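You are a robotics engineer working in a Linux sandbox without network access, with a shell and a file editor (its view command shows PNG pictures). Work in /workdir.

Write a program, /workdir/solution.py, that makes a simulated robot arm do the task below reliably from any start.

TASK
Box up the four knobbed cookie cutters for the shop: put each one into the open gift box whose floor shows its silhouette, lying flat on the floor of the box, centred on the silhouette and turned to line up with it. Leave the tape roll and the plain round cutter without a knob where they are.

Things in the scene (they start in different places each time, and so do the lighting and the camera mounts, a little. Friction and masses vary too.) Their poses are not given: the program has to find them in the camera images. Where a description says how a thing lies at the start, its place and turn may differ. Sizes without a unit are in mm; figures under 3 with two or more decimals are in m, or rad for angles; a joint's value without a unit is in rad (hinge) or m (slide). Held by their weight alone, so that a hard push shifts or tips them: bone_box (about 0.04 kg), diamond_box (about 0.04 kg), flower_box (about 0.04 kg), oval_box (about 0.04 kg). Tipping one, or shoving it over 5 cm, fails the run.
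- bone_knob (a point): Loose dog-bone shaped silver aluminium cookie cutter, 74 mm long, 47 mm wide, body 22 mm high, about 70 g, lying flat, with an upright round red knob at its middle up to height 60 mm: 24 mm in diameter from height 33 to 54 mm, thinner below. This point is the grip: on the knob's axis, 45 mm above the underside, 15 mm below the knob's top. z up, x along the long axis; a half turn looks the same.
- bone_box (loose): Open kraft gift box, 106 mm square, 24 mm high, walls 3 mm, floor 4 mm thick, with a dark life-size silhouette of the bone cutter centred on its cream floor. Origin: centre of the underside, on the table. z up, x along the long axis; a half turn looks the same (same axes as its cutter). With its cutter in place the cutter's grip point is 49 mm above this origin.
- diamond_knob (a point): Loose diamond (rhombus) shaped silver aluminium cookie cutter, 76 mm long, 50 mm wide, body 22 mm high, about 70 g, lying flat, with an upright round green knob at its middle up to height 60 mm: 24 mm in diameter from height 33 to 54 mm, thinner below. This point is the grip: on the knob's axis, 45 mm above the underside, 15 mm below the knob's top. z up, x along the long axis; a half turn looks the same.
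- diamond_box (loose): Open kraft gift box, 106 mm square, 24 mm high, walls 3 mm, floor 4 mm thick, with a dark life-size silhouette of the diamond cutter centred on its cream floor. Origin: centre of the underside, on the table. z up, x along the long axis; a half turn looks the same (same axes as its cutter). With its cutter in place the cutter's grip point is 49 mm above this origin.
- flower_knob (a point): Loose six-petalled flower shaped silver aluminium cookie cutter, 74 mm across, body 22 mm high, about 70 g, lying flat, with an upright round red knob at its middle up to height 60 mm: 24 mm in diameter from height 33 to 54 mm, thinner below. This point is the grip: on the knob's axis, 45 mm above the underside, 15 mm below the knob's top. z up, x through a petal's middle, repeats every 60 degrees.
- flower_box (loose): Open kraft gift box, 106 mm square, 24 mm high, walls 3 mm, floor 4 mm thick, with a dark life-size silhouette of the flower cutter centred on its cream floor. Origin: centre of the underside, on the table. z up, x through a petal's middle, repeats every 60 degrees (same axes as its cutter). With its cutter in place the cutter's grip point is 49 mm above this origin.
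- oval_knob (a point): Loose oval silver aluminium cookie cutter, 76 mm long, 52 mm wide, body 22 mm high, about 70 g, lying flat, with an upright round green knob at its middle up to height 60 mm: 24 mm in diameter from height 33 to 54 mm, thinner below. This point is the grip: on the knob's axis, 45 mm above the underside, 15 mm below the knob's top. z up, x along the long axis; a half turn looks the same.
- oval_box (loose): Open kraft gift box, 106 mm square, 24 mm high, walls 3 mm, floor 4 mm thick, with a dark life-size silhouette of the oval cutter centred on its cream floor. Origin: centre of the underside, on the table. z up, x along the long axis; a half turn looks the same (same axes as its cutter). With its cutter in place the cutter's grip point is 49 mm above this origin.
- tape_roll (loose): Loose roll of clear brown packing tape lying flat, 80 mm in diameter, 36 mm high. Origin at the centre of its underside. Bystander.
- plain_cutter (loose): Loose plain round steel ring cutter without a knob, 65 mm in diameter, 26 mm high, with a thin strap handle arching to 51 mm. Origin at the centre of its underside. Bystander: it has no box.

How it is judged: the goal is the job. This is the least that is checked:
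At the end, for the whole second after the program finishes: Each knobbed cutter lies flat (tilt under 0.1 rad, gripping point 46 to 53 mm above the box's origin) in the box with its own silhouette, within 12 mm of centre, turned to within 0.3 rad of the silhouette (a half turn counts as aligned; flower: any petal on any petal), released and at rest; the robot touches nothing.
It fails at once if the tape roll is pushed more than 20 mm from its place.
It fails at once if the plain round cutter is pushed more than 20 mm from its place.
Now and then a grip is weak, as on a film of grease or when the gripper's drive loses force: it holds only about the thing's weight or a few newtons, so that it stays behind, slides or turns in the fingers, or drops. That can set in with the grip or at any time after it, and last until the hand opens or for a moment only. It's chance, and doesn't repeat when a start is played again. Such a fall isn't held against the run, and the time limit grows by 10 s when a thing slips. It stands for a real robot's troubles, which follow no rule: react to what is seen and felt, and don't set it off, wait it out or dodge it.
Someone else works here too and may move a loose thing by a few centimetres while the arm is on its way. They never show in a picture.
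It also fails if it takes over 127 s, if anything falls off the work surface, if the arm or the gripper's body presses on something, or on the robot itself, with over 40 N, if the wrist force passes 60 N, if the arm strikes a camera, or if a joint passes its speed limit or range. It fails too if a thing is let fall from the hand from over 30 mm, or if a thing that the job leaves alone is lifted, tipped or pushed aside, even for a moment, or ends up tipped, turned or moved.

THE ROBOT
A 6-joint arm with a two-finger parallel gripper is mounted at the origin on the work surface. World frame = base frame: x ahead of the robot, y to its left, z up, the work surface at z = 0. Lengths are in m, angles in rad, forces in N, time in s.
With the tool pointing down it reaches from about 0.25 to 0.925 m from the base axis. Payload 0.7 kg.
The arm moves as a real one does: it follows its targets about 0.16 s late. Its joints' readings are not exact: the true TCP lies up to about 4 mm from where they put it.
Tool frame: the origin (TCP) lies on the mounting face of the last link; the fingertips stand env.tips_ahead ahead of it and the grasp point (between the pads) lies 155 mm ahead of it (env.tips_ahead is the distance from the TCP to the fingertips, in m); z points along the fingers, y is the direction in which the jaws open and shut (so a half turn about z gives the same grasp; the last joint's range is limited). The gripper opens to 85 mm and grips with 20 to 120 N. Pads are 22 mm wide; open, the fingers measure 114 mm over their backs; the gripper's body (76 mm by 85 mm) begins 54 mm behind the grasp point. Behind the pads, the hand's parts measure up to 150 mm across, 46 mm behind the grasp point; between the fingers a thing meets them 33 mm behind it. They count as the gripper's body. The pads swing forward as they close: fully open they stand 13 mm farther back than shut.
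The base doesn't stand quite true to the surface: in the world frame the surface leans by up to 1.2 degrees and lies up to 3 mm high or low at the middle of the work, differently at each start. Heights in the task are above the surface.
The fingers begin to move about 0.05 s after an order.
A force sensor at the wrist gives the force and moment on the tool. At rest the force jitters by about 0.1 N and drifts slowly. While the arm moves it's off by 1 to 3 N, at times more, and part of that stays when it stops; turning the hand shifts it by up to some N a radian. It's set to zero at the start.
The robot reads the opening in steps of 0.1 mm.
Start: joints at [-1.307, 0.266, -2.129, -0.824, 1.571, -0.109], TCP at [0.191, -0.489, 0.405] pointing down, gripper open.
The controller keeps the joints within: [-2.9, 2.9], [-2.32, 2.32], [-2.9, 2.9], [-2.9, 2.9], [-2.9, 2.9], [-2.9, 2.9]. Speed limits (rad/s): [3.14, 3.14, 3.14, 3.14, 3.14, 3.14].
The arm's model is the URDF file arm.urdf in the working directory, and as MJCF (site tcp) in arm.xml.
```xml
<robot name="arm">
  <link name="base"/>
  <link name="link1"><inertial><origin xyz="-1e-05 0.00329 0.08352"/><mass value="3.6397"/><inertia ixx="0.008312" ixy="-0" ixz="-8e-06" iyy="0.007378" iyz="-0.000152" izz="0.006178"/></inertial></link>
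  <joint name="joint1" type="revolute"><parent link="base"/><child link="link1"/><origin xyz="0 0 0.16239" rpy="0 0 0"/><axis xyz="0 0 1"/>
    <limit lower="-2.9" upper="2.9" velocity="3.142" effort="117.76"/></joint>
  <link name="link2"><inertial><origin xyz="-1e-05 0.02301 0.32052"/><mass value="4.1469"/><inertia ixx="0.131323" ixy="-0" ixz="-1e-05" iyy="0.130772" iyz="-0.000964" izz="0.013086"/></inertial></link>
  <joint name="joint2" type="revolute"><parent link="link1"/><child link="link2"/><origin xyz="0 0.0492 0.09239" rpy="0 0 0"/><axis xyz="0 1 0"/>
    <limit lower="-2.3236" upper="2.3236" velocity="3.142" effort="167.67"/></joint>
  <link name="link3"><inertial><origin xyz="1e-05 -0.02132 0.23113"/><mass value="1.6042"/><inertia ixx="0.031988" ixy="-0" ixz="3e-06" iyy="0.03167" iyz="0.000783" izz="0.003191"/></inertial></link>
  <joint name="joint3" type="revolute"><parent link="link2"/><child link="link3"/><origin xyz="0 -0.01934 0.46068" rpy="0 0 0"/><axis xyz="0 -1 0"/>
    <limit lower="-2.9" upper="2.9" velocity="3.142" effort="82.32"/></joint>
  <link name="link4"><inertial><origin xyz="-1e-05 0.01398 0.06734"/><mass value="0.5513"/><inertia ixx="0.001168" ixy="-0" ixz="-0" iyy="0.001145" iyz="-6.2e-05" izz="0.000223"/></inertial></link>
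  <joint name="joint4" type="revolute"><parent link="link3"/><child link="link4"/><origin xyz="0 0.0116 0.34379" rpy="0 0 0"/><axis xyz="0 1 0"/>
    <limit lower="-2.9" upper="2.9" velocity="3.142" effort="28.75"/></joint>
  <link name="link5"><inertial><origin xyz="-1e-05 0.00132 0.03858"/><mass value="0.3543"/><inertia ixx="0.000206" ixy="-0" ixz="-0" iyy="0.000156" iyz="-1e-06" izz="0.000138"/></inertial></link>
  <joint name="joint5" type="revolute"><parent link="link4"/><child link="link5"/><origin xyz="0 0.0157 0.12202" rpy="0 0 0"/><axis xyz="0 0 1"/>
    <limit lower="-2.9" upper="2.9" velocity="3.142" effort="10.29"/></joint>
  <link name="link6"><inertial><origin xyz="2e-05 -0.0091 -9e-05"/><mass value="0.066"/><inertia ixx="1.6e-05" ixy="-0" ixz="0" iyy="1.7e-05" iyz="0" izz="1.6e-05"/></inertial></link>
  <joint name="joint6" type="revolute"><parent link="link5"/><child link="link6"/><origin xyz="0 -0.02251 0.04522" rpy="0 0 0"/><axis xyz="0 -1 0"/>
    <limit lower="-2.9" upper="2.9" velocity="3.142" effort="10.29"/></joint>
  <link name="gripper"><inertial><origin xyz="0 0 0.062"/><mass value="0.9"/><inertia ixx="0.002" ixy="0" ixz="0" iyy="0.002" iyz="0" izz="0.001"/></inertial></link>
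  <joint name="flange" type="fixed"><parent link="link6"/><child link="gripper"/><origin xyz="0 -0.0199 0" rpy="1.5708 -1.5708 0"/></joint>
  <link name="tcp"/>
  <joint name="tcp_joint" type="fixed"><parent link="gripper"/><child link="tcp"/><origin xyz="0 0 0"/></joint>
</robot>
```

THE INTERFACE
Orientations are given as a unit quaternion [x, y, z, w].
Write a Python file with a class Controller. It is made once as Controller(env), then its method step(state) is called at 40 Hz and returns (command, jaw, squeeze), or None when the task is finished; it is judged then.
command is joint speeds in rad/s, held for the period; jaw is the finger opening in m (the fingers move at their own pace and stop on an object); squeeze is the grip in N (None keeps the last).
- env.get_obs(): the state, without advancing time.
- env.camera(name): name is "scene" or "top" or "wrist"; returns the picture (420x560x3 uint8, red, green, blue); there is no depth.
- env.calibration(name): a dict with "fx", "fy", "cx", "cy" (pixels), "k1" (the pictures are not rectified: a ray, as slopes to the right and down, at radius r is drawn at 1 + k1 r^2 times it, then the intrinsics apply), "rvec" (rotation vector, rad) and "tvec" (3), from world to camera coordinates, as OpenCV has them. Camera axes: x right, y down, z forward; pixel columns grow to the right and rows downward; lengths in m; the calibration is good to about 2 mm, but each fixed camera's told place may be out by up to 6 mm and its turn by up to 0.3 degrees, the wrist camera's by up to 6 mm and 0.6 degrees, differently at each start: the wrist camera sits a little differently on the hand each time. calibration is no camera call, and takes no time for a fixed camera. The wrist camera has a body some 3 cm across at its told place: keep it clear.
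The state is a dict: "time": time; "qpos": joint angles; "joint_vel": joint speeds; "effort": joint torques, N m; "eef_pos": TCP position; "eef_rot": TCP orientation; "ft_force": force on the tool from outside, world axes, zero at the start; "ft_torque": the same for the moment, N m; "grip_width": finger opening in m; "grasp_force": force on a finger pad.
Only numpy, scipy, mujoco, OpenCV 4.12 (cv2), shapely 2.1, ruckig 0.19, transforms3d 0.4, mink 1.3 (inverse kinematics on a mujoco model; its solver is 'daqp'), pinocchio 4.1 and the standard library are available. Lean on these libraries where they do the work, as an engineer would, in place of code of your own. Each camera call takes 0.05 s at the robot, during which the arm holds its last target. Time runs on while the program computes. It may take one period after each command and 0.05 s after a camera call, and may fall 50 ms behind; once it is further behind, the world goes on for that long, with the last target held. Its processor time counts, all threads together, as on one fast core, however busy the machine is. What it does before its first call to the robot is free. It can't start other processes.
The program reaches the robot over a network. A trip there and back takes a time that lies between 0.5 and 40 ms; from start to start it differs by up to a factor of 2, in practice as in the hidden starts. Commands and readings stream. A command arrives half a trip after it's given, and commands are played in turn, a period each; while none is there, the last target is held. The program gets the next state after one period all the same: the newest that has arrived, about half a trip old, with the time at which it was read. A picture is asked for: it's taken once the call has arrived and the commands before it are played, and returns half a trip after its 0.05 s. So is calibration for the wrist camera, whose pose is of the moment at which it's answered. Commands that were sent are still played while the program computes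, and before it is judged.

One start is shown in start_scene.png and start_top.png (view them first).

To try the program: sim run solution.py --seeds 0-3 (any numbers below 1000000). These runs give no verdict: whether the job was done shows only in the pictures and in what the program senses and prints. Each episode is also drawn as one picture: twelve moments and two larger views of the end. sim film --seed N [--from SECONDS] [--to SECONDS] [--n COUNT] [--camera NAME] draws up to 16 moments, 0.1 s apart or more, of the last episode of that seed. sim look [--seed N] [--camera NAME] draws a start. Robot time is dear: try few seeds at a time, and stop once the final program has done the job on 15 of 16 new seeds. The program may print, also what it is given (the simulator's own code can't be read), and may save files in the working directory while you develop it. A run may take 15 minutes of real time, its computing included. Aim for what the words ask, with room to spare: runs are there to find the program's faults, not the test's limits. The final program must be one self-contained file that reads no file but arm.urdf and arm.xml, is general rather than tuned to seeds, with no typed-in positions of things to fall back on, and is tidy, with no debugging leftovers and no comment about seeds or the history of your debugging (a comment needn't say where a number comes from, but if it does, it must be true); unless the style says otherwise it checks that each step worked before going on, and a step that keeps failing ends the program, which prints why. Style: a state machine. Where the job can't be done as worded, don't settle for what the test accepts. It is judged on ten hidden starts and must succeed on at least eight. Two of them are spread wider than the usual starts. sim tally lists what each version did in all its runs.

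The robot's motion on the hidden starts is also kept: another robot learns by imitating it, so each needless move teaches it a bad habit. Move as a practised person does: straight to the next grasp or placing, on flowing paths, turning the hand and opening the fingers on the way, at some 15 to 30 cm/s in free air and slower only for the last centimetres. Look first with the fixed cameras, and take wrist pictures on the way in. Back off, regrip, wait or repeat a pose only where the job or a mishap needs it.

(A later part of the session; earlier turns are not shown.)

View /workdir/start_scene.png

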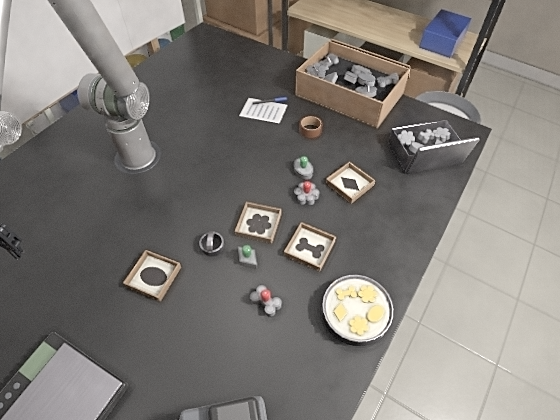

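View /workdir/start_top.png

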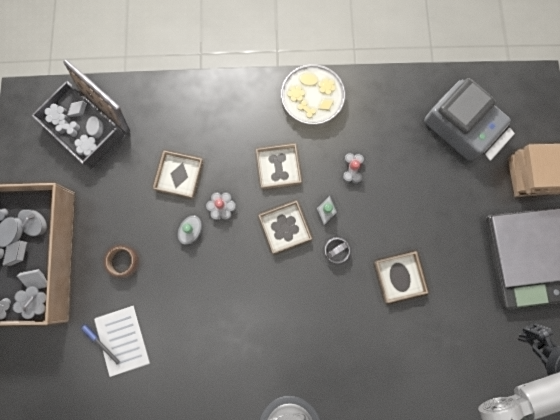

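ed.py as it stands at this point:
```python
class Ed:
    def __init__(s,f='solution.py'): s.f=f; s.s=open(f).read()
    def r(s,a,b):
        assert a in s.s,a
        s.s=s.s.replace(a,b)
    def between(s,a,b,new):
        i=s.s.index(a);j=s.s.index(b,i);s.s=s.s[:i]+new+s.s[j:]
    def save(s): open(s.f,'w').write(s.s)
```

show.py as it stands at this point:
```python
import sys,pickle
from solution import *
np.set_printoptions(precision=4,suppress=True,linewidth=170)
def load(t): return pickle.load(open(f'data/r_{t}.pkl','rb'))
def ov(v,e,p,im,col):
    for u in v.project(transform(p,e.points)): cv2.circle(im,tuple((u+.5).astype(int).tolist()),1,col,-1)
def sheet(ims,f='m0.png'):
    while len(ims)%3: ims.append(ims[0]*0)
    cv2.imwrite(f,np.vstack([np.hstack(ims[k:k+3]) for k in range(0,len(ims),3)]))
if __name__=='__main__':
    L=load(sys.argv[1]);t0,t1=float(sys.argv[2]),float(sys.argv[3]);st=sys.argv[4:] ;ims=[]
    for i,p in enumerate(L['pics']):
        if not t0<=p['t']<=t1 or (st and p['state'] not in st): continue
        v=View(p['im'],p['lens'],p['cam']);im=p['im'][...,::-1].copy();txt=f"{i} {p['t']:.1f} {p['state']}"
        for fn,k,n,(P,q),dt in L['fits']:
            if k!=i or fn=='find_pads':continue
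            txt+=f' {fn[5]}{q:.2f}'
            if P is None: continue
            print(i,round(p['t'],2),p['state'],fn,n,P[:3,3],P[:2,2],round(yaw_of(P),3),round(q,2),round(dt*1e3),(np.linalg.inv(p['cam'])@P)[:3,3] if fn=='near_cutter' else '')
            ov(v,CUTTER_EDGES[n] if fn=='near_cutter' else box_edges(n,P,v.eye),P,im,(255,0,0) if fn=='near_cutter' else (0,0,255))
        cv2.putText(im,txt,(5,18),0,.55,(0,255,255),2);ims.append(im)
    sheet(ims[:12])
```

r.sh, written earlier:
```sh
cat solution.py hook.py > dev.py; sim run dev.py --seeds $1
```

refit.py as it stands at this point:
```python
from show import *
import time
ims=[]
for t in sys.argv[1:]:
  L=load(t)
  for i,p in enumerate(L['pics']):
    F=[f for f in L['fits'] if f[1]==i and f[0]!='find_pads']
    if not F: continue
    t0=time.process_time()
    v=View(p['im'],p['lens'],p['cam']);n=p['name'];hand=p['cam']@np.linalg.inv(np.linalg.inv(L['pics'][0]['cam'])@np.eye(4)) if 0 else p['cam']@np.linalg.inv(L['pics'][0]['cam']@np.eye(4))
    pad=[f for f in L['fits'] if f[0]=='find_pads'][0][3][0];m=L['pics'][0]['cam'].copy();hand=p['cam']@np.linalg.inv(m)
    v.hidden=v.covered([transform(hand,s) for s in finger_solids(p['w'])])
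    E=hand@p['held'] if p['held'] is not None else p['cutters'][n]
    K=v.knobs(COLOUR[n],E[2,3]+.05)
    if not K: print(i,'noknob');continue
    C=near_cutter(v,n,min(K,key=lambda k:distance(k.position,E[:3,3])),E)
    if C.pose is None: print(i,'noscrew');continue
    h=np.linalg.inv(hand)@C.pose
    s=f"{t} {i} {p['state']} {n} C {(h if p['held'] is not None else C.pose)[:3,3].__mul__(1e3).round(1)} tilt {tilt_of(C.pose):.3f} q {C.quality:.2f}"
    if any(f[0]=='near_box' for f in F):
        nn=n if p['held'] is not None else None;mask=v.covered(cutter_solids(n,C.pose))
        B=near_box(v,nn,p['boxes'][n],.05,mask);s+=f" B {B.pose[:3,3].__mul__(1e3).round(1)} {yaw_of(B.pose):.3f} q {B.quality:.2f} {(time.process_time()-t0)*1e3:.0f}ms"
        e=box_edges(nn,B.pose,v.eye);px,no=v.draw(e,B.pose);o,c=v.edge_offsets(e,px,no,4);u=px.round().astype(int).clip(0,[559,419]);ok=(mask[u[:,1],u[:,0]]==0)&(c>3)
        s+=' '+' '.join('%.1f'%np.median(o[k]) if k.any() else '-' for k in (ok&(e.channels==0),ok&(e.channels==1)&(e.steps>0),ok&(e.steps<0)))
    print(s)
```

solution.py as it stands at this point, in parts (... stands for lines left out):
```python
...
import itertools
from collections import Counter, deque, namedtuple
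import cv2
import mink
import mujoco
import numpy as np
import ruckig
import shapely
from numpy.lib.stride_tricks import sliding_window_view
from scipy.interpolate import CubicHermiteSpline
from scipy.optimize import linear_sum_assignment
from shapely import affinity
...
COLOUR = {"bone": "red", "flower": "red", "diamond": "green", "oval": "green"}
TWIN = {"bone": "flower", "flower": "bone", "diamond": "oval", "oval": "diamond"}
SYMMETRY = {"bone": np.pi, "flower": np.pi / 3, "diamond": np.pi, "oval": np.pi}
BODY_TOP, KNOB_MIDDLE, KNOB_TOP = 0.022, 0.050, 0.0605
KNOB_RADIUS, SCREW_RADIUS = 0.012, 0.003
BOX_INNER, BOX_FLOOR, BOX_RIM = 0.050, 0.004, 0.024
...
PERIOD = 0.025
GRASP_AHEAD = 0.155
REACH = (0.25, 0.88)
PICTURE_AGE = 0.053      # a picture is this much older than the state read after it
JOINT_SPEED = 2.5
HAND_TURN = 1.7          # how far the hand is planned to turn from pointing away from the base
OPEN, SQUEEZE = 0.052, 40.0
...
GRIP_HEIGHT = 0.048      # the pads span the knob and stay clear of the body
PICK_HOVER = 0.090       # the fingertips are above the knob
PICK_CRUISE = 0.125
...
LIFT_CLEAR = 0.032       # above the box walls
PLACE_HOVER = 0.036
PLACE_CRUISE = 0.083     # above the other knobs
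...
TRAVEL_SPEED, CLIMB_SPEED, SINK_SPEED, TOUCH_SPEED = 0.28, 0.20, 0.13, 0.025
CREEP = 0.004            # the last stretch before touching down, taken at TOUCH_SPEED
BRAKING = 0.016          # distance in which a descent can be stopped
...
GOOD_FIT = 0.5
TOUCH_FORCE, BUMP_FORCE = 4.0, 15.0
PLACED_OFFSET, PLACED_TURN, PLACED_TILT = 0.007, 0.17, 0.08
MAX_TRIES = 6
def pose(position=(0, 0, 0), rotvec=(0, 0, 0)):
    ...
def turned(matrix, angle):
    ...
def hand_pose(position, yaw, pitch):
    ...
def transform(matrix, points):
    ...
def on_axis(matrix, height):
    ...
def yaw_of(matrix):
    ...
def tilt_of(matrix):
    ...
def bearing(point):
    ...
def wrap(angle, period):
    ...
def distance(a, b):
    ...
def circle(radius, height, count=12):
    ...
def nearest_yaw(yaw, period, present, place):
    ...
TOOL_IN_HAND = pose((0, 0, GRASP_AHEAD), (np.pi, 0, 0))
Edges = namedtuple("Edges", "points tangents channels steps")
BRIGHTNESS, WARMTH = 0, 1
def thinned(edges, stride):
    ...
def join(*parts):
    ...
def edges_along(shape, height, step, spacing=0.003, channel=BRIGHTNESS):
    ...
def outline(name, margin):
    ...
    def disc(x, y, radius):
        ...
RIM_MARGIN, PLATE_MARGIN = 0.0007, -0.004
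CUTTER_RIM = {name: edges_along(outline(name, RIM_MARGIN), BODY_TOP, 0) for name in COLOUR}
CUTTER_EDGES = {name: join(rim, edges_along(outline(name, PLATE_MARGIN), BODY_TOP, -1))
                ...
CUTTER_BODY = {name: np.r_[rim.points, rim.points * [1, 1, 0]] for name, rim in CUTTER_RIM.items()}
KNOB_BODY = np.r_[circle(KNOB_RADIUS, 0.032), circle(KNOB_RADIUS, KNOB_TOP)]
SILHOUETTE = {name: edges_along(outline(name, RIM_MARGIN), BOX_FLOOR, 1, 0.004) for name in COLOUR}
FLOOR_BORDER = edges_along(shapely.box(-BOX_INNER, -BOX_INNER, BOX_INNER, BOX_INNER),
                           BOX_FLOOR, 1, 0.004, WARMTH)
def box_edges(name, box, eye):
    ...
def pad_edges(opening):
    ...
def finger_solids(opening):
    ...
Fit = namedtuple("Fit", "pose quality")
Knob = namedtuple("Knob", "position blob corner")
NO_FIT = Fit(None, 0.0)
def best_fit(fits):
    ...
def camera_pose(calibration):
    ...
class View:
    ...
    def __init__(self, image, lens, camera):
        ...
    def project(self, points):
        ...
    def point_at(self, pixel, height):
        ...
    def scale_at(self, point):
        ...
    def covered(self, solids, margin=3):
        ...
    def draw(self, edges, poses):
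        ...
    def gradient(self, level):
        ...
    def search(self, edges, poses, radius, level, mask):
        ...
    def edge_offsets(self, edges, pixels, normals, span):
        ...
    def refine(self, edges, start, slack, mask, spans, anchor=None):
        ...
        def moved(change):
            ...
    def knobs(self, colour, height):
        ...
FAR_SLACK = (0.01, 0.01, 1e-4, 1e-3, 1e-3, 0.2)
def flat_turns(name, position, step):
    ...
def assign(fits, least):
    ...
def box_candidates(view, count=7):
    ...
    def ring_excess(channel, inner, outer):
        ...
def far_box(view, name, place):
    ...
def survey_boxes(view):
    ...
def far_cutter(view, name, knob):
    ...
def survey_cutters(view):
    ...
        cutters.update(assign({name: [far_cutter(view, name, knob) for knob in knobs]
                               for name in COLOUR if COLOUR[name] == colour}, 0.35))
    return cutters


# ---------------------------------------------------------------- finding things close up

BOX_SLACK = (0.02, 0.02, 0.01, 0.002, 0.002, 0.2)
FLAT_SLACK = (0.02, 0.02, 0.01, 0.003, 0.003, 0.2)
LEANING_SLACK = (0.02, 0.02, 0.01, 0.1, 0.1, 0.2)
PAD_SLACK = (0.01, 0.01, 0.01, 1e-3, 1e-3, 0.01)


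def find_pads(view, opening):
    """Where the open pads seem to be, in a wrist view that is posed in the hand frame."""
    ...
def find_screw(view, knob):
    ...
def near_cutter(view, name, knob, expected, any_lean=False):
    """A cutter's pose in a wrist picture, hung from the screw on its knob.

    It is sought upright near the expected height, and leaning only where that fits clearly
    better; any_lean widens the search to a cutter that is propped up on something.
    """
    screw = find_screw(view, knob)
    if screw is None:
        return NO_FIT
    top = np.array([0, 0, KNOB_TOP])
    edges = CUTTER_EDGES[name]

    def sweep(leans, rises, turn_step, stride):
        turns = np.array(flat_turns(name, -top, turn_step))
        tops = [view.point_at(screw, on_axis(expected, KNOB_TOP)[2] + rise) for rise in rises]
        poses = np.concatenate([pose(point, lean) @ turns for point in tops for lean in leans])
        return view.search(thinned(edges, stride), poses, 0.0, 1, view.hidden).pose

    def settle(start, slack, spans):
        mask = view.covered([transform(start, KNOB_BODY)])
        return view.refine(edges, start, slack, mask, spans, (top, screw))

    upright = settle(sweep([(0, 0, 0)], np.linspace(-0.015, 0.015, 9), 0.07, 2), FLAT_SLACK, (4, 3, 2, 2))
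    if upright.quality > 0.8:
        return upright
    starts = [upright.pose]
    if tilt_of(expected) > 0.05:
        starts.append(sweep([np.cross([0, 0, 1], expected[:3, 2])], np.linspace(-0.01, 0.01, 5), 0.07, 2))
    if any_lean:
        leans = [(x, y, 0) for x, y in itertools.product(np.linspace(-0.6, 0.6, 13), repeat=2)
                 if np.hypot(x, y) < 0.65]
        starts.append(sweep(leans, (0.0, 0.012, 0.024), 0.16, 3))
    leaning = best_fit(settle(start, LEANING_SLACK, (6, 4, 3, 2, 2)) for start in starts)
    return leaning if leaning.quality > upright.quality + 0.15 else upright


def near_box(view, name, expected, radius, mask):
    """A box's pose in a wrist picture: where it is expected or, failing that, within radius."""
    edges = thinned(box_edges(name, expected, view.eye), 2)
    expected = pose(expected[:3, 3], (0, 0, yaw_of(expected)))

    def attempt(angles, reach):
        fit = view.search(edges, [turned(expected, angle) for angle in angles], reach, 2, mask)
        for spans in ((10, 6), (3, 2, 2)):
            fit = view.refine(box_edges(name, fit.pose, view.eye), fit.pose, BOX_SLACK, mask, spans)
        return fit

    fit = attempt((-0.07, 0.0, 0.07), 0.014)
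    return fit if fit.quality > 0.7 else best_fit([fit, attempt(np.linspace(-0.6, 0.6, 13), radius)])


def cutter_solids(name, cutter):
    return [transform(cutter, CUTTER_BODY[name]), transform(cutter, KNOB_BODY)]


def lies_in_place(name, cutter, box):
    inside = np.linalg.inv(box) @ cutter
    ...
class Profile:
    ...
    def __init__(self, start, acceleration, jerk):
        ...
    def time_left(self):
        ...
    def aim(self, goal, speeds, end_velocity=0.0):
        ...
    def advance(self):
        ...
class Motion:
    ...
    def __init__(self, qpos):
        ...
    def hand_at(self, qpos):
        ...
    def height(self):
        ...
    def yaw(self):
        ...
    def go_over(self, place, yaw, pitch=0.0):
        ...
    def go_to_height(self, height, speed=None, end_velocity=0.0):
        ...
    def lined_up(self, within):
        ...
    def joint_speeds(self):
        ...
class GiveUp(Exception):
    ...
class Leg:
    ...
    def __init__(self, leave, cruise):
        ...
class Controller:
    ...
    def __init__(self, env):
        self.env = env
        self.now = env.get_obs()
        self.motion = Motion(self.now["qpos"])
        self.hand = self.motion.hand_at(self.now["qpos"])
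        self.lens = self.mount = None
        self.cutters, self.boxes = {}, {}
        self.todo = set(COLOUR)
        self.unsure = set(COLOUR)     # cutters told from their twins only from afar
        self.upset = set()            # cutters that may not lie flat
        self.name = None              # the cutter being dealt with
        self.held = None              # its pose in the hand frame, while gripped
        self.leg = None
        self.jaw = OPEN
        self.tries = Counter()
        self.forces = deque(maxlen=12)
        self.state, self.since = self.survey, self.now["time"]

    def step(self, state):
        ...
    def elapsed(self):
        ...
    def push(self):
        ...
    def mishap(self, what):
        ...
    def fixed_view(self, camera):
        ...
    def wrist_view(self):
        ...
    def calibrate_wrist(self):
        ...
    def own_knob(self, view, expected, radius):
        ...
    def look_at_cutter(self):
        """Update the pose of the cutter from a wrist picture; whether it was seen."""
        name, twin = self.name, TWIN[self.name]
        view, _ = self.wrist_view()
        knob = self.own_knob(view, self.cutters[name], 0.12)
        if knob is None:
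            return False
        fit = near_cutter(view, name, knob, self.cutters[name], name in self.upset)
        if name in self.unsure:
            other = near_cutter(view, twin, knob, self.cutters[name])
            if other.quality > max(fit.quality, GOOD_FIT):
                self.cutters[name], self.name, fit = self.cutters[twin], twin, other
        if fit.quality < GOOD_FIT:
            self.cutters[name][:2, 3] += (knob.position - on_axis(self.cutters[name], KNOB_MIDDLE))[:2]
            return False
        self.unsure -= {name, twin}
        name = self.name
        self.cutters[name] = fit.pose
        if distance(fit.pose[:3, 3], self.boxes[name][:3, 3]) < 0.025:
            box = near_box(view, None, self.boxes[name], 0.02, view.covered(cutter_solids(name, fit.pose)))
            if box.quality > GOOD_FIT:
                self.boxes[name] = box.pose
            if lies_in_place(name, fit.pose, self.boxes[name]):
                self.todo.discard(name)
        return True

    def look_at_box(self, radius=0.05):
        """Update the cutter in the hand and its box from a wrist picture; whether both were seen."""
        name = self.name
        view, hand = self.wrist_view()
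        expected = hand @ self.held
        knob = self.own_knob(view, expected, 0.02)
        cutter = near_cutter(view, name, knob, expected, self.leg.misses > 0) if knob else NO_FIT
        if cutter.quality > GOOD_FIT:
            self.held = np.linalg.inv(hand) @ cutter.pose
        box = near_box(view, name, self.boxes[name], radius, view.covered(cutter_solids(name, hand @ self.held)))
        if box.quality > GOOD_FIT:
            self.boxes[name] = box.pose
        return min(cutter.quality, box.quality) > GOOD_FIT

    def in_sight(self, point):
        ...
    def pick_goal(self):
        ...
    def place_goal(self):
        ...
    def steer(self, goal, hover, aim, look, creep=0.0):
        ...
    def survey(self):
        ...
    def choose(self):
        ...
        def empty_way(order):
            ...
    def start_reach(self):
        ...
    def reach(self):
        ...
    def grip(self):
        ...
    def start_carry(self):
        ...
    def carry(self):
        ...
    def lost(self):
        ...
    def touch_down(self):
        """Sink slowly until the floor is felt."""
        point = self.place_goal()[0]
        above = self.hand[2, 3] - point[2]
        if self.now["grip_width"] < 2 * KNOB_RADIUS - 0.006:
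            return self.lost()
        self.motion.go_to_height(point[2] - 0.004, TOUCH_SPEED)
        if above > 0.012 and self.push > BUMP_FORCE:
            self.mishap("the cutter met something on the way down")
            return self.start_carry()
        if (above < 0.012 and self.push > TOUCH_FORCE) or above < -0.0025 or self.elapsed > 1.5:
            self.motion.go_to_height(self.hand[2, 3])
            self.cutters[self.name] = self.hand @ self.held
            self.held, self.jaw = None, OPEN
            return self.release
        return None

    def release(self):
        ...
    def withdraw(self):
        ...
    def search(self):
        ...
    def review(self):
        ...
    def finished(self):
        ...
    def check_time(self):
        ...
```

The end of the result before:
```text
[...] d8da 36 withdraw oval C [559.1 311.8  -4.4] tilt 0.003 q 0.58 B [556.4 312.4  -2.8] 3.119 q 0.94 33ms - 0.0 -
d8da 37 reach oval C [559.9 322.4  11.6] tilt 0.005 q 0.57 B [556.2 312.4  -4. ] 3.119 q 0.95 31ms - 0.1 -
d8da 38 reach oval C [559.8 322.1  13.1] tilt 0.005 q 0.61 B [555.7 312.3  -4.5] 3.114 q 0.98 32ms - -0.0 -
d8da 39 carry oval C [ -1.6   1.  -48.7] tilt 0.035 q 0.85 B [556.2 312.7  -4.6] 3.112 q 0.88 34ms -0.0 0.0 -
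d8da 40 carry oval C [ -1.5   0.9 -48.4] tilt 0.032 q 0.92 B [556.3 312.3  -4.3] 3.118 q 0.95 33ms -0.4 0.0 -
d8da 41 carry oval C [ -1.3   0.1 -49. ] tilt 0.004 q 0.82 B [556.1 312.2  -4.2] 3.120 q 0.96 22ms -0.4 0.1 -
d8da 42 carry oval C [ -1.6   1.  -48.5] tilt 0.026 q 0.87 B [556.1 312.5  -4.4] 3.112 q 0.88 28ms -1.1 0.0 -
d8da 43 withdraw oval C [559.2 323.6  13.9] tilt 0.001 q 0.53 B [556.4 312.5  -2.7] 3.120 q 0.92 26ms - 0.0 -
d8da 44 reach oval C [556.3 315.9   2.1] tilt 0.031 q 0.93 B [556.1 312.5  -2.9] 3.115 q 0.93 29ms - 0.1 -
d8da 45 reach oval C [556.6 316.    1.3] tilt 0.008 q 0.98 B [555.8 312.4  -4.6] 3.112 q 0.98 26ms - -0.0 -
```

```bash
cd /workdir; python3 - <<'E'
from ed import *
e=Ed()
e.between("    upright = settle(","    if any_lean:",'''    def likeliest(fits):
        return max(fits, key=lambda fit: fit.quality - 10 * abs(fit.pose[2, 3] - expected[2, 3]))

    starts = [sweep([(0, 0, 0)], rises, 0.07, 2) for rises in ([0.0], np.linspace(-0.015, 0.015, 9))]
    upright = likeliest(settle(start, FLAT_SLACK, (4, 3, 2, 2)) for start in starts)
    if upright.quality > 0.8:
        return upright
    starts = [upright.pose]
    if tilt_of(expected) > 0.05:
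        starts.append(sweep([np.cross([0, 0, 1], expected[:3, 2])], np.linspace(-0.01, 0.01, 5), 0.07, 2))
''')
e.r("FLAT_SLACK = (0.02, 0.02, 0.01, 0.003, 0.003","FLAT_SLACK = (0.02, 0.02, 0.01, 0.006, 0.006")
e.between("def near_box","def cutter_solids",'''def near_box(view, name, expected, radius, mask, height_known):
    """A box's pose in a wrist picture: where it is expected or, failing that, within radius."""
    edges = thinned(box_edges(name, expected, view.eye), 2)
    slack = (0.02, 0.02, 0.0003 if height_known else 0.01, 0.002, 0.002, 0.2)

    def attempt(angles, rises, reach):
        poses = [pose(expected[:3, 3] + [0, 0, rise], (0, 0, yaw_of(expected) + angle))
                 for angle in angles for rise in rises]
        fit = view.search(edges, poses, reach, 2, mask)
        for spans in ((10, 6), (3, 2, 2)):
            fit = view.refine(box_edges(name, fit.pose, view.eye), fit.pose, slack, mask, spans)
        return fit

    fit = attempt((-0.06, 0.0, 0.06), [0.0] if height_known else (-0.008, 0.0, 0.008), 0.014)
    return fit if fit.quality > 0.75 else best_fit([fit, attempt(np.linspace(-0.6, 0.6, 13), [0.0], radius)])


''')
e.r("BOX_SLACK = (0.02, 0.02, 0.01, 0.002, 0.002, 0.2)\n","")
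e.r('''            box = near_box(view, None, self.boxes[name], 0.02, view.covered(cutter_solids(name, fit.pose)))
            if box.quality > GOOD_FIT:
                self.boxes[name] = box.pose
            if lies''','''            if self.update_box(view, fit.pose, 0.02, False) and lies''')
e.r('''        box = near_box(view, name, self.boxes[name], radius, view.covered(cutter_solids(name, hand @ self.held)))
        if box.quality > GOOD_FIT:
            self.boxes[name] = box.pose
        return min(cutter.quality, box.quality) > GOOD_FIT
''','''        return self.update_box(view, hand @ self.held, radius, True) and cutter.quality > GOOD_FIT

    def update_box(self, view, cutter, radius, empty):
        """Fit the cutter's box to what the cutter leaves in view; whether that worked."""
        name = self.name
        box = near_box(view, name if empty else None, self.boxes[name], radius,
                       view.covered(cutter_solids(name, cutter)), name in self.seen_boxes)
        if box.quality > GOOD_FIT:
            self.boxes[name] = box.pose
            self.seen_boxes.add(name)
        return box.quality > GOOD_FIT
''')
e.r("        self.upset = set()","        self.seen_boxes = set()       # boxes whose height the wrist camera has measured\n        self.upset = set()")
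e.r("point[2] - 0.004, TOUCH_SPEED","point[2] - 0.008, TOUCH_SPEED");e.r("above < -0.0025","above < -0.005")
e.save()
e=Ed('refit.py');e.r("near_box(v,nn,p['boxes'][n],.05,mask)","near_box(v,nn,BB.get(n,p['boxes'][n]),.05,mask,n in BB);BB[n]=B.pose");e.r("  L=load(t)","  L=load(t);BB={}")
e.r("    print(s)","    print(s)\n    if C.quality<.72:\n        im=p['im'][...,::-1].copy();ov(v,CUTTER_EDGES[n],C.pose,im,(0,0,255));cv2.putText(im,s[:28],(5,18),0,.55,(0,255,255),2);ims.append(im)\nif ims: sheet(ims[:12])");e.save()
E
python3 refit.py 9751 d8da | awk 'NR<27 || NR>50'
```

View /workdir/m0.png

```text
9751 2 reach oval C [446.6 410.1   5.2] tilt 0.006 q 1.00
9751 3 reach oval C [446.6 410.2   5.8] tilt 0.011 q 1.00
9751 4 carry oval C [ -0.9  -0.  -50.6] tilt 0.002 q 0.99 B [435.  229.1   1.4] 2.925 q 0.89 26ms -0.1 0.2 -
9751 5 carry oval C [ -1.1  -0.2 -50.6] tilt 0.005 q 0.88 B [435.4 230.    1.8] 2.914 q 0.86 28ms 0.2 -0.1 -
9751 6 carry oval C [ -0.9  -0.1 -50.4] tilt 0.006 q 0.84 B [435.7 229.4   2.8] 2.912 q 0.92 26ms 0.0 0.1 -
9751 7 carry oval C [ -1.2  -0.2 -48.8] tilt 0.026 q 0.84 B [435.8 229.4   3. ] 2.911 q 0.93 27ms 0.3 0.0 -
9751 8 withdraw oval C [441.2 226.8   7.4] tilt 0.007 q 0.93 B [437.1 229.    3.8] 2.907 q 0.88 26ms - 0.1 -
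9751 9 reach flower C [540.1 378.    5.3] tilt 0.011 q 0.92
9751 10 carry flower C [  0.2  -0.1 -49.7] tilt 0.018 q 0.73 B [646.9 212.2   0.8] 2.794 q 1.00 25ms 0.0 -0.1 -
9751 11 carry flower C [  0.   -0.1 -50. ] tilt 0.015 q 0.81 B [646.8 212.3   1.5] 2.793 q 0.96 24ms -0.1 0.2 -
9751 12 carry flower C [  0.3  -0.2 -49.6] tilt 0.017 q 0.76 B [647.2 211.6   2.5] 2.792 q 0.90 28ms -0.3 0.3 -
9751 13 carry flower C [  0.2   0.6 -49.2] tilt 0.035 q 0.76 B [647.1 211.4   2.9] 2.795 q 0.91 28ms -0.4 0.1 -
9751 14 withdraw flower C [647.6 211.7   7. ] tilt 0.017 q 0.80 B [647.6 211.    2.7] 2.787 q 0.86 25ms - -0.1 -
9751 15 reach bone C [555.9  81.8   3. ] tilt 0.010 q 0.90
9751 16 reach bone C [556.1  81.    3.8] tilt 0.004 q 0.95
9751 17 carry bone C [  0.7  -0.1 -51.3] tilt 0.005 q 0.79 B [635.8 -33.3  -2.4] 2.797 q 1.00 28ms 0.3 -0.1 -
9751 18 carry bone C [  0.9  -0.3 -51.3] tilt 0.007 q 0.73 B [636.1 -33.1  -1.8] 2.800 q 0.81 29ms 0.1 0.1 -
9751 19 withdraw bone C [639.2 -33.    5.6] tilt 0.016 q 0.80 B [639.5 -34.2  -1.6] 2.800 q 0.85 28ms - 0.0 -
9751 20 reach diamond C [ 520.6 -183.8    1. ] tilt 0.015 q 0.99
9751 21 carry diamond C [ -2.3  -0.1 -52.6] tilt 0.008 q 0.80 B [ 564.7 -354.7   -5.3] 0.168 q 1.00 29ms 0.1 -0.0 -
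9751 22 carry diamond C [ -2.3  -0.2 -52.6] tilt 0.005 q 0.67 B [ 564.9 -354.6   -4.6] 0.164 q 0.82 26ms -0.0 0.0 -
9751 23 withdraw diamond C [ 563.4 -357.2   -0.1] tilt 0.010 q 0.83 B [ 565.7 -357.    -4.7] 0.163 q 0.80 27ms - -0.0 -
d8da 2 reach diamond C [ 382.3 -289.     3.4] tilt 0.007 q 1.00
d8da 3 carry diamond C [ -0.9   0.  -51.7] tilt 0.002 q 0.83 B [378.3 201.6   3.7] -0.070 q 0.96 26ms -0.2 0.0 -
d8da 4 carry diamond C [ -0.6  -0.4 -50.8] tilt 0.004 q 0.91 B [377.8 202.1   2.3] -0.060 q 0.66 53ms -0.7 -1.0 -
d8da 5 withdraw diamond C [382.6 193.4   5.2] tilt 0.014 q 0.96 B [377.4 202.8   1.8] -0.069 q 0.53 45ms - -0.2 -
d8da 30 carry diamond C [ -1.    0.  -51.6] tilt 0.003 q 0.91 B [376.6 202.1  -0.6] -0.072 q 0.84 23ms -0.7 0.0 -
d8da 31 withdraw diamond C [378.1 198.8   4.9] tilt 0.011 q 0.96 B [376.7 202.1  -0.6] -0.069 q 0.71 32ms - -0.1 -
d8da 32 reach oval C [431.5  58.6   0.2] tilt 0.018 q 0.99
d8da 33 reach oval C [431.4  60.6   1.1] tilt 0.016 q 1.00
d8da 34 carry oval C [ -0.    0.3 -50.3] tilt 0.010 q 0.97 B [556.4 315.   -5.4] 3.116 q 1.00 24ms 0.0 -0.1 -
d8da 35 carry oval C [ -0.1   0.1 -50.6] tilt 0.010 q 0.96 B [556.  311.9  -5.2] 3.114 q 0.99 24ms -0.1 -0.0 -
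d8da 36 withdraw oval C [557.7 315.9   1.8] tilt 0.020 q 0.91 B [556.4 312.3  -3.8] 3.118 q 0.78 23ms - 0.4 -
d8da 37 reach oval C [557.4 316.1   0.8] tilt 0.022 q 0.93 B [556.1 312.4  -3.9] 3.118 q 0.93 22ms - 0.0 -
d8da 38 reach oval C [557.1 316.3   1.2] tilt 0.020 q 0.98 B [555.7 312.4  -4.2] 3.114 q 0.98 22ms - -0.1 -
d8da 39 carry oval C [ -1.6   1.  -48.7] tilt 0.035 q 0.85 B [556.2 312.8  -4.5] 3.112 q 0.88 25ms 0.0 -0.0 -
d8da 40 carry oval C [ -1.5   1.  -48.5] tilt 0.032 q 0.92 B [556.3 312.3  -4.4] 3.118 q 0.96 25ms -0.4 0.0 -
d8da 41 carry oval C [ -1.3   0.5 -49. ] tilt 0.011 q 0.89 B [556.1 312.2  -4.3] 3.120 q 0.95 23ms -0.4 0.1 -
d8da 42 carry oval C [ -1.6   1.  -48.6] tilt 0.026 q 0.85 B [556.1 312.5  -4.4] 3.112 q 0.90 25ms -1.1 0.0 -
d8da 43 withdraw oval C [556.9 315.4   1.6] tilt 0.020 q 0.94 B [556.4 312.3  -3.3] 3.119 q 0.84 24ms - 0.3 -
d8da 44 reach oval C [556.6 315.8   1.9] tilt 0.021 q 0.93 B [556.1 312.4  -3. ] 3.116 q 0.93 29ms - 0.1 -
d8da 45 reach oval C [556.3 316.    1.3] tilt 0.018 q 0.98 B [555.7 312.6  -3.7] 3.114 q 0.98 30ms - -0.1 -
```

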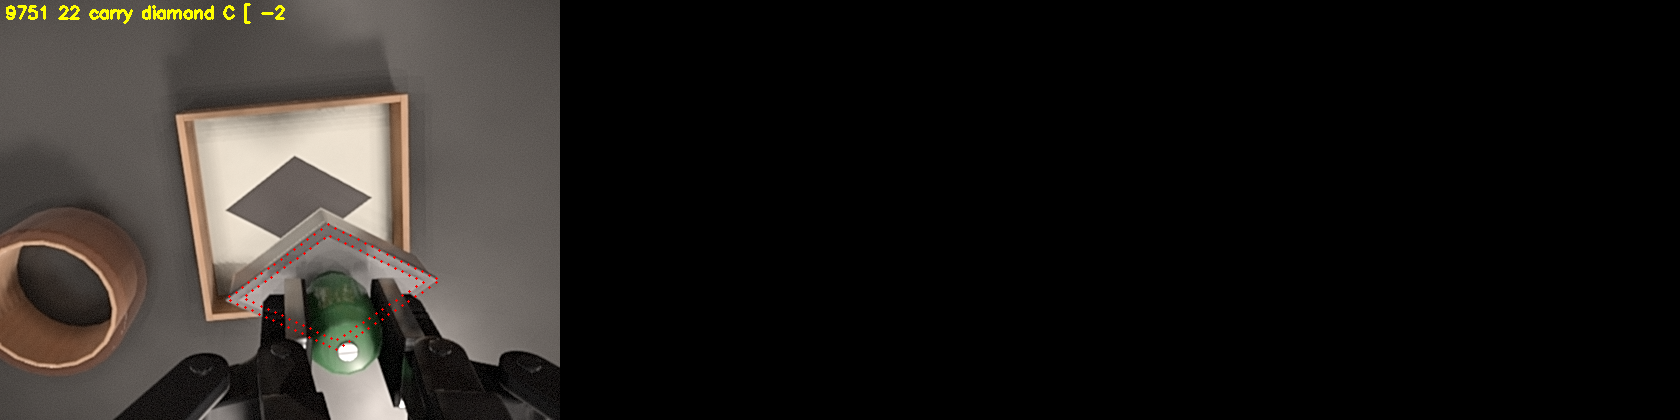

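```bash
cd /workdir; python3 - <<'E'
from ed import *
e=Ed()
e.r("((10, 6), (3, 2, 2))","((10, 6), (4, 3, 3))");e.r("0.01, 0.002, 0.002, 0.2)","0.01, 0.003, 0.003, 0.2)")
e.save()
E
sh r.sh 1-4
```

```text
seed 1: ran (27.27 s, 0.1 s of it while the program computed)
  peaks (forces smoothed over 0.04 s; joint_speed as a share of its limit): {'wrist_N': 23.11, 'joint_speed': 0.39}
  printed:
       touch diamond above -0.6 push 13.9
       touch oval above -0.9 push 7.5
       touch bone above 7.1 push 5.3
    20.7 s: the cutter slipped out (flower)
       touch flower above 2.0 push 4.4
    25.8 s: all four cutters were seen in place.
       bone [-1.  -0.8 10.2] yaw 0.006 tilt 0.016
       flower [ 0.5 -1.1  5.4] yaw 0.008 tilt 0.020
       diamond [1.3 1.7 5.9] yaw 0.005 tilt 0.012
       oval [-0.1 -0.8  4.6] yaw 0.023 tilt 0.019
       minq {'near_cutter': 0.27, 'near_box': 0.79, 'find_pads': 0.74}
       tag d8da
seed 2: ran (24.08 s, 0.12 s of it while the program computed)
  peaks (forces smoothed over 0.04 s; joint_speed as a share of its limit): {'wrist_N': 23.07, 'joint_speed': 0.5}; upsets: ['bone_cutter was moved 19 mm at 9.9 s']
  printed:
       touch oval above 2.2 push 6.4
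       touch flower above -2.0 push 10.0
       touch bone above 2.3 push 6.3
       touch diamond above 5.5 push 19.1
    22.6 s: all four cutters were seen in place.
       bone [-0.5  1.   5. ] yaw -0.008 tilt 0.011
       flower [-0.6 -1.   3.5] yaw -0.009 tilt 0.012
       diamond [-0.6 -2.4  7.7] yaw 0.004 tilt 0.010
       oval [ 0.6 -1.5  5.3] yaw 0.007 tilt 0.015
       minq {'near_cutter': 0.21, 'near_box': 0.81, 'find_pads': 0.9}
       tag 660e
seed 3: ran (25.17 s, 0.08 s of it while the program computed)
  peaks (forces smoothed over 0.04 s; joint_speed as a share of its limit): {'wrist_N': 34.28, 'joint_speed': 0.58}; upsets: ['bone_cutter was moved 25 mm at 1.9 s']
  printed:
       touch flower above -0.1 push 13.3
       touch diamond above 6.0 push 29.1
       touch bone above 5.0 push 10.5
       touch oval above 5.4 push 8.3
    23.7 s: all four cutters were seen in place.
       bone [-0.1 -0.1  7.6] yaw 0.002 tilt 0.007
       flower [-1.  -0.5  5. ] yaw -0.008 tilt 0.017
       diamond [ 0.7 -0.5  8.6] yaw -0.015 tilt 0.006
       oval [-0.7 -1.   7.5] yaw -0.008 tilt 0.015
       minq {'near_cutter': 0.29, 'near_box': 0.97, 'find_pads': 0.78}
       tag c875
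seed 4: ran (27.63 s, 0.08 s of it while the program computed)
  peaks (forces smoothed over 0.04 s; joint_speed as a share of its limit): {'wrist_N': 24.34, 'joint_speed': 0.3}
  printed:
       touch flower above 0.7 push 8.7
       touch oval above 2.5 push 4.2
       touch diamond above 3.5 push 10.3
       touch bone above 2.5 push 8.2
    26.1 s: all four cutters were seen in place.
       bone [0.6 1.1 5.1] yaw 0.029 tilt 0.009
       flower [-1.3 -0.7  5.4] yaw -0.006 tilt 0.014
       diamond [-0.7 -1.8  5.8] yaw -0.034 tilt 0.005
       oval [-1.2  1.5  5.9] yaw -0.025 tilt 0.009
       minq {'near_cutter': 0.2, 'near_box': 0.92, 'find_pads': 0.67}
       tag 809f
seed 1 drawn, picture: /workdir/pics/film_12_1.png
seed 2 drawn, picture: /workdir/pics/film_12_2.png
seed 3 drawn, picture: /workdir/pics/film_12_3.png
seed 4 drawn, picture: /workdir/pics/film_12_4.png
4 run
```

View /workdir/pics/film_12_1.png

```bash
cd /workdir; cat > tr.py <<'E'
from show import *
L=load(sys.argv[1]);t0,t1=float(sys.argv[2]),float(sys.argv[3])
for l in L['log'][::int(sys.argv[4]) if len(sys.argv)>4 else 1]:
    if t0<=l['st']['time']<=t1: print(round(l['st']['time'],2),l['state'],l['cmd'],l['hand'][:3,3],round(l['st']['grip_width']*1e3,1),round(l['st']['grasp_force'],1),l['st']['ft_force'].round(1))
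E
python3 tr.py d8da 19.8 22.3 2; python3 show.py c875 0 30 carry withdraw; python3 - <<'E'
from show import *
L=load('c875')
for a,b in zip(L['log'],L['log'][1:]):
    if a['state']!=b['state']: print(round(b['st']['time'],2),b['state'],end='; ')
E
```

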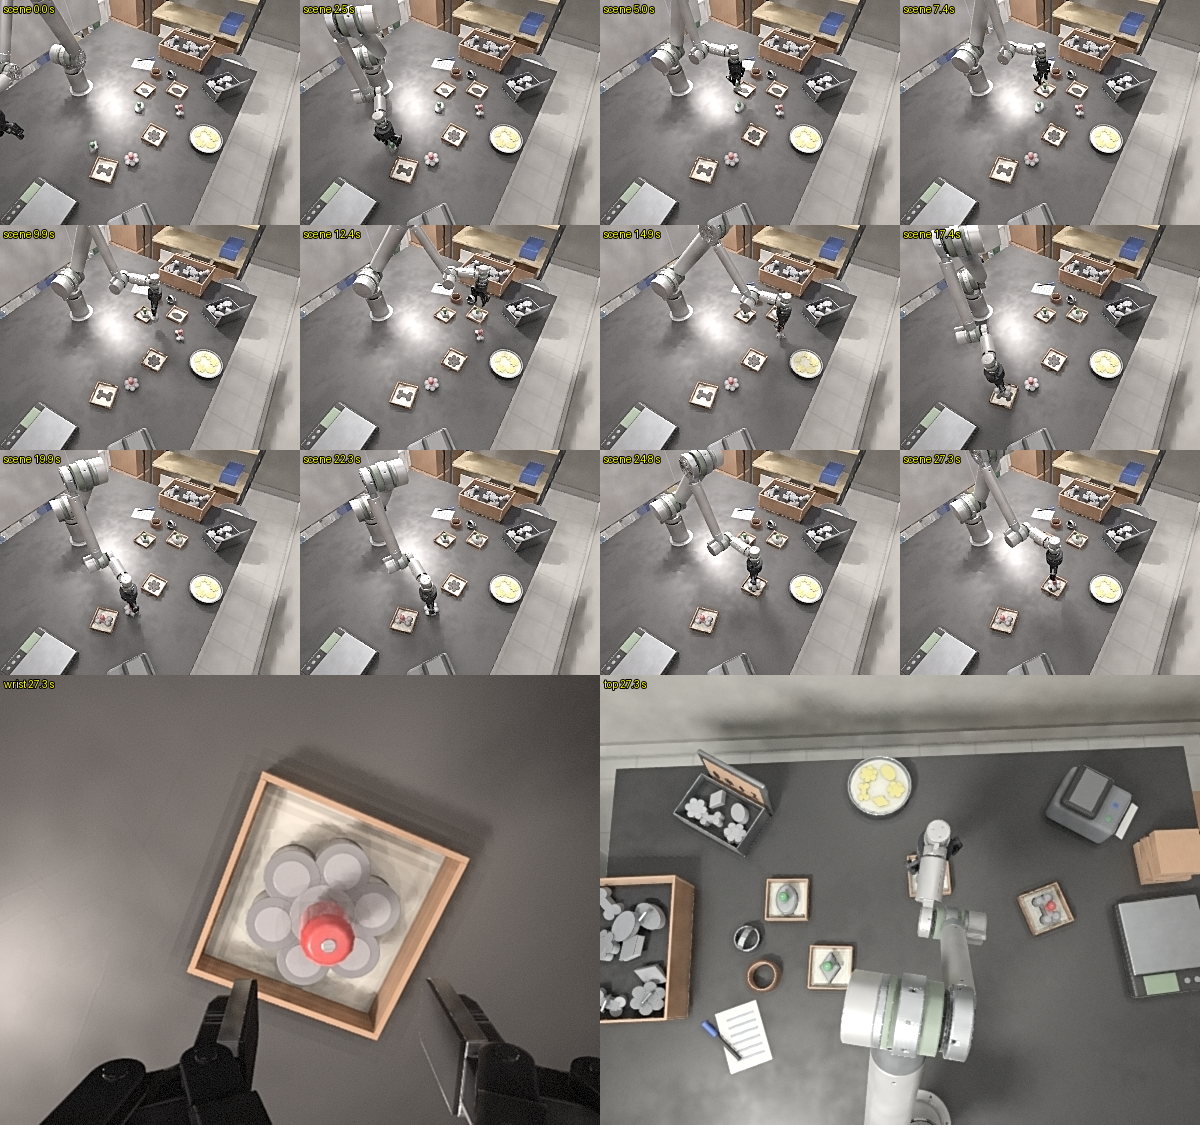

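```text
19.8 reach [ 0.5877 -0.2357  1.1114  0.      0.047 ] [ 0.5886 -0.2344  0.0672] 52.0 0.0 [ 1.5 -0.1  0. ]
19.85 reach [ 0.5877 -0.2357  1.1114  0.      0.0461] [ 0.5885 -0.2344  0.0607] 52.0 0.0 [ 0.   0.7 -0.7]
19.9 reach [ 0.5877 -0.2357  1.1114  0.      0.0461] [ 0.5883 -0.2342  0.0546] 52.0 0.0 [-0.1  1.4 -0.4]
19.95 grip [ 0.5877 -0.2357  1.1114  0.      0.0461] [ 0.588  -0.2341  0.05  ] 52.0 0.0 [-0.   1.1 -0.9]
20.0 grip [ 0.5877 -0.2357  1.1114  0.      0.0461] [ 0.5879 -0.234   0.0473] 50.7 0.0 [-0.2  1.1 -0.9]
20.05 grip [ 0.5877 -0.2357  1.1114  0.      0.0461] [ 0.588  -0.2343  0.0464] 43.7 0.0 [-0.5  1.1 -0.6]
20.1 grip [ 0.5877 -0.2357  1.1114  0.      0.0461] [ 0.5882 -0.2347  0.0463] 36.3 0.0 [-0.4  1.3 -0.7]
20.15 grip [ 0.5877 -0.2357  1.1114  0.      0.0461] [ 0.5883 -0.2351  0.0465] 28.7 0.0 [-0.3  1.2 -0. ]
20.2 grip [ 0.5877 -0.2357  1.1114  0.      0.0461] [ 0.5885 -0.2355  0.0469] 22.2 41.4 [-1.2  2.5  4.7]
20.25 carry [ 0.5877 -0.2357  1.1114  0.      0.0464] [ 0.5887 -0.2357  0.047 ] 22.2 39.1 [-0.3  1.3  2.1]
20.3 carry [ 0.5877 -0.2357  1.1114  0.      0.0484] [ 0.5887 -0.2358  0.047 ] 22.2 39.2 [-0.   1.6  2.2]
20.35 carry [ 0.5877 -0.2357  1.1114  0.      0.0537] [ 0.5887 -0.2358  0.047 ] 22.2 39.2 [0.1 1.6 2.2]
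20.4 carry [ 0.5877 -0.2357  1.1114  0.      0.062 ] [ 0.5886 -0.2359  0.047 ] 22.2 39.2 [-0.9  1.6  3.1]
20.45 carry [ 0.5877 -0.2357  1.1114  0.      0.0718] [ 0.5883 -0.2358  0.0472] 22.4 31.8 [ 0.8  1.2 -1.6]
20.5 carry [ 0.5877 -0.2357  1.1114  0.      0.0818] [ 0.5874 -0.2355  0.0494] 23.1 7.2 [ 0.1  1.4 -2.4]
20.55 carry [ 0.5877 -0.2356  1.1112  0.      0.0918] [ 0.5871 -0.2354  0.0551] 23.2 5.0 [-0.3  0.7 -1.4]
20.6 carry [ 0.5878 -0.2347  1.1097  0.      0.1018] [ 0.5872 -0.2355  0.0635] 23.2 2.6 [-1.2 -0.1 -1.4]
20.65 carry [ 0.588  -0.2323  1.1055  0.      0.1117] [ 0.5872 -0.2355  0.0731] 20.4 0.0 [-0.3  1.  -0.6]
20.7 reach [ 0.5884 -0.228   1.0978  0.      0.1208] [ 0.5873 -0.2355  0.0831] 12.3 0.0 [1.4 1.2 0.8]
20.81 reach [ 0.5886 -0.2221  1.085   0.      0.1272] [ 0.5871 -0.2353  0.1047] 16.6 0.0 [-1.2  0.3  0.3]
20.86 reach [ 0.5885 -0.2153  1.0668  0.      0.1302] [ 0.5874 -0.2345  0.1127] 24.1 0.0 [-0.4 -0.3  0.9]
20.91 reach [ 0.5883 -0.2083  1.046   0.      0.1299] [ 0.5875 -0.2323  0.1184] 31.5 0.0 [-1.7 -0.7 -0.4]
20.96 reach [ 0.5882 -0.202   1.0249  0.      0.1279] [ 0.5886 -0.2285  0.1238] 38.9 0.0 [-0.8  0.3 -0.4]
21.01 reach [ 0.588  -0.1971  1.0038  0.      0.1257] [ 0.5903 -0.2236  0.1285] 46.5 0.0 [0.8 1.9 1.8]
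21.06 reach [ 0.5879 -0.1941  0.9827  0.      0.125 ] [ 0.5909 -0.2176  0.1304] 51.7 0.0 [-0.2  0.2  1.3]
21.11 reach [ 0.5877 -0.1931  0.9617  0.      0.125 ] [ 0.5902 -0.2112  0.1297] 52.0 0.0 [0.1 2.1 0.4]
21.16 reach [ 0.5876 -0.1941  0.9406  0.      0.125 ] [ 0.5897 -0.2056  0.1283] 52.0 0.0 [ 0.6  2.3 -1. ]
21.21 reach [ 0.5874 -0.1971  0.9195  0.      0.125 ] [ 0.5894 -0.2016  0.1273] 52.0 0.0 [-0.9  1.8 -1. ]
21.26 reach [ 0.5873 -0.2021  0.8984  0.      0.125 ] [ 0.5893 -0.1994  0.1268] 52.0 0.0 [-0.5  2.5 -0.7]
21.31 reach [ 0.5871 -0.2084  0.8773  0.      0.125 ] [ 0.5892 -0.199   0.1266] 52.0 0.0 [-0.3  0.8 -0.2]
21.36 reach [ 0.587  -0.2154  0.8562  0.      0.125 ] [ 0.5892 -0.1991  0.1266] 52.0 0.0 [ 0.1  1.3 -0.3]
21.41 reach [ 0.5868 -0.2223  0.8351  0.      0.124 ] [ 0.5887 -0.2005  0.1266] 52.0 0.0 [0.2 1.2 0.2]
21.46 reach [ 0.5867 -0.2283  0.8148  0.      0.1206] [ 0.5883 -0.2045  0.1273] 52.0 0.0 [-0.6  2.1  0.5]
21.51 reach [ 0.5865 -0.2327  0.798   0.      0.1148] [ 0.5884 -0.2103  0.128 ] 52.0 0.0 [-0.7  1.4 -1.3]
21.56 reach [ 0.5864 -0.2352  0.7876  0.      0.1083] [ 0.5886 -0.2171  0.1276] 52.0 0.0 [-0.4 -0.1  0.9]
21.61 reach [ 0.5862 -0.2362  0.7837  0.      0.1018] [ 0.588  -0.2233  0.1246] 52.0 0.0 [-1.3 -0.2  0.9]
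21.73 reach [ 0.5861 -0.2363  0.783   0.      0.0953] [ 0.5866 -0.2332  0.1115] 52.0 0.0 [ 0.6 -1.   2. ]
21.77 reach [ 0.5861 -0.2364  0.783   0.      0.0888] [ 0.586  -0.2348  0.1061] 52.0 0.0 [ 0.7  0.6 -0.5]
21.82 reach [ 0.5861 -0.2367  0.783   0.      0.0823] [ 0.5861 -0.2357  0.1022] 52.0 0.0 [-0.1  0.9  1.5]
21.88 reach [ 0.5861 -0.2367  0.783   0.      0.0758] [ 0.5868 -0.2364  0.0982] 52.0 0.0 [0.3 0.  0.9]
21.93 reach [ 0.5861 -0.2367  0.783   0.      0.0693] [ 0.5875 -0.2369  0.0933] 52.0 0.0 [-0.4  0.4 -0.2]
21.98 reach [ 0.5861 -0.2367  0.783   0.      0.0628] [ 0.588  -0.2373  0.0876] 52.0 0.0 [-0.5 -0.1 -0.4]
22.02 reach [ 0.5861 -0.2367  0.783   0.      0.0563] [ 0.5884 -0.2376  0.0815] 52.0 0.0 [ 0.1  0.9 -0.3]
22.07 reach [ 0.5861 -0.2367  0.783   0.      0.0506] [ 0.5887 -0.2378  0.0751] 52.0 0.0 [1.4 0.9 0.4]
22.12 reach [ 0.5861 -0.2367  0.783   0.      0.0473] [ 0.5885 -0.2377  0.0684] 52.0 0.0 [ 1.   1.2 -1.1]
22.18 reach [ 0.5861 -0.2367  0.783   0.      0.0465] [ 0.588  -0.2375  0.0616] 52.0 0.0 [ 0.1  1.9 -0.9]
22.23 reach [ 0.5861 -0.2367  0.783   0.      0.0465] [ 0.5874 -0.2372  0.0554] 52.0 0.0 [ 1.1  0.9 -0.6]
22.27 grip [ 0.5861 -0.2367  0.783   0.      0.0465] [ 0.5868 -0.237   0.0508] 52.0 0.0 [ 1.1  0.8 -0.4]
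3 5.12 carry near_cutter flower [0.5514 0.1844 0.0808] [-0.0061 -0.0122] -0.033 0.91 18 [0.0161 0.0218 0.1884]
3 5.12 carry near_box flower [ 0.5608  0.2374 -0.0014] [-0.0062 -0.0035] -3.133 0.99 6 
4 5.45 carry near_cutter flower [0.5609 0.2271 0.0657] [-0.0072 -0.0141] 0.007 0.92 12 [0.0161 0.0219 0.1887]
4 5.45 carry near_box flower [ 0.5605  0.2378 -0.0018] [-0.0045  0.0007] -3.135 0.98 4 
5 6.72 withdraw near_cutter flower [0.563  0.2387 0.0016] [-0.012  -0.0127] 0.003 0.89 8 [0.0125 0.0182 0.1946]
5 6.72 withdraw near_box None [ 0.5621  0.2381 -0.0034] [-0.0089  0.0033] -3.131 0.99 4 
8 10.66 carry near_cutter diamond [0.4372 0.1098 0.0798] [ 0.0021 -0.0022] 2.797 0.96 16 [0.0168 0.0205 0.1877]
8 10.66 carry near_box diamond [ 0.4184  0.0816 -0.0106] [ 0.0015 -0.0036] 2.899 1.0 4 
9 11.0 carry near_cutter diamond [0.4225 0.0807 0.062 ] [ 0.0015 -0.0006] 2.924 0.82 22 [0.0166 0.0207 0.1868]
9 11.0 carry near_box diamond [ 0.4196  0.0816 -0.0094] [ 0.0024 -0.0026] 2.901 1.0 4 
10 12.05 withdraw near_cutter diamond [0.4215 0.082  0.0003] [-0.0016 -0.0055] 2.886 0.81 16 [0.0182 0.0152 0.1903]
10 12.05 withdraw near_box None [ 0.4221  0.0814 -0.0082] [ 0.0031 -0.0033] 2.901 1.0 4 
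13 15.93 carry near_cutter bone [ 0.6072 -0.1701  0.0806] [ 0.0081 -0.0087] 3.033 0.85 16 [0.0164 0.0209 0.188 ]
13 15.93 carry near_box bone [ 0.6268 -0.2012 -0.0072] [ 0.0009 -0.0028] 0.051 0.97 4 
14 16.23 carry near_cutter bone [ 0.6235 -0.1982  0.0625] [ 0.0104 -0.0111] 0.033 0.87 16 [0.0164 0.0208 0.188 ]
14 16.23 carry near_box bone [ 0.6275 -0.2011 -0.0071] [ 0.0002 -0.0072] 0.057 1.0 4 
15 17.27 withdraw near_cutter bone [ 0.6297 -0.2019  0.0016] [-0.0058 -0.0043] 0.057 0.76 28 [0.0195 0.0203 0.1908]
15 17.27 withdraw near_box None [ 0.6298 -0.2017 -0.006 ] [-0.0012 -0.0056] 0.055 0.97 4 
18 22.02 carry near_cutter oval [ 0.3666 -0.3948  0.0812] [ 0.006 -0.004] 0.259 0.7 16 [0.0165 0.0214 0.1862]
18 22.02 carry near_box oval [ 0.359  -0.4196 -0.015 ] [-0.0016  0.0009] 0.318 0.98 8 
19 22.33 carry near_cutter oval [ 0.3608 -0.4178  0.0558] [ 0.0102 -0.0072] 0.27 0.79 16 [0.0162 0.0216 0.1871]
19 22.33 carry near_box oval [ 0.36   -0.418  -0.0141] [0.0006 0.0024] 0.316 0.99 4 
20 23.36 withdraw near_cutter oval [ 0.3616 -0.4203 -0.0049] [-0.0102 -0.0103] 0.309 0.89 20 [0.0202 0.0207 0.1916]
20 23.36 withdraw near_box None [ 0.362  -0.4192 -0.0125] [-0.0008  0.0081] 0.317 1.0 4 
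0.26 reach; 2.88 grip; 3.16 carry; 5.88 touch_down; 6.25 release; 6.4 withdraw; 6.74 reach; 8.58 grip; 8.86 carry; 11.43 touch_down; 11.6 release; 11.75 withdraw; 12.07 reach; 13.97 grip; 14.24 carry; 16.68 touch_down; 16.83 release; 16.98 withdraw; 17.3 reach; 19.64 grip; 19.92 carry; 22.76 touch_down; 22.91 release; 23.06 withdraw; 23.38 review;
```

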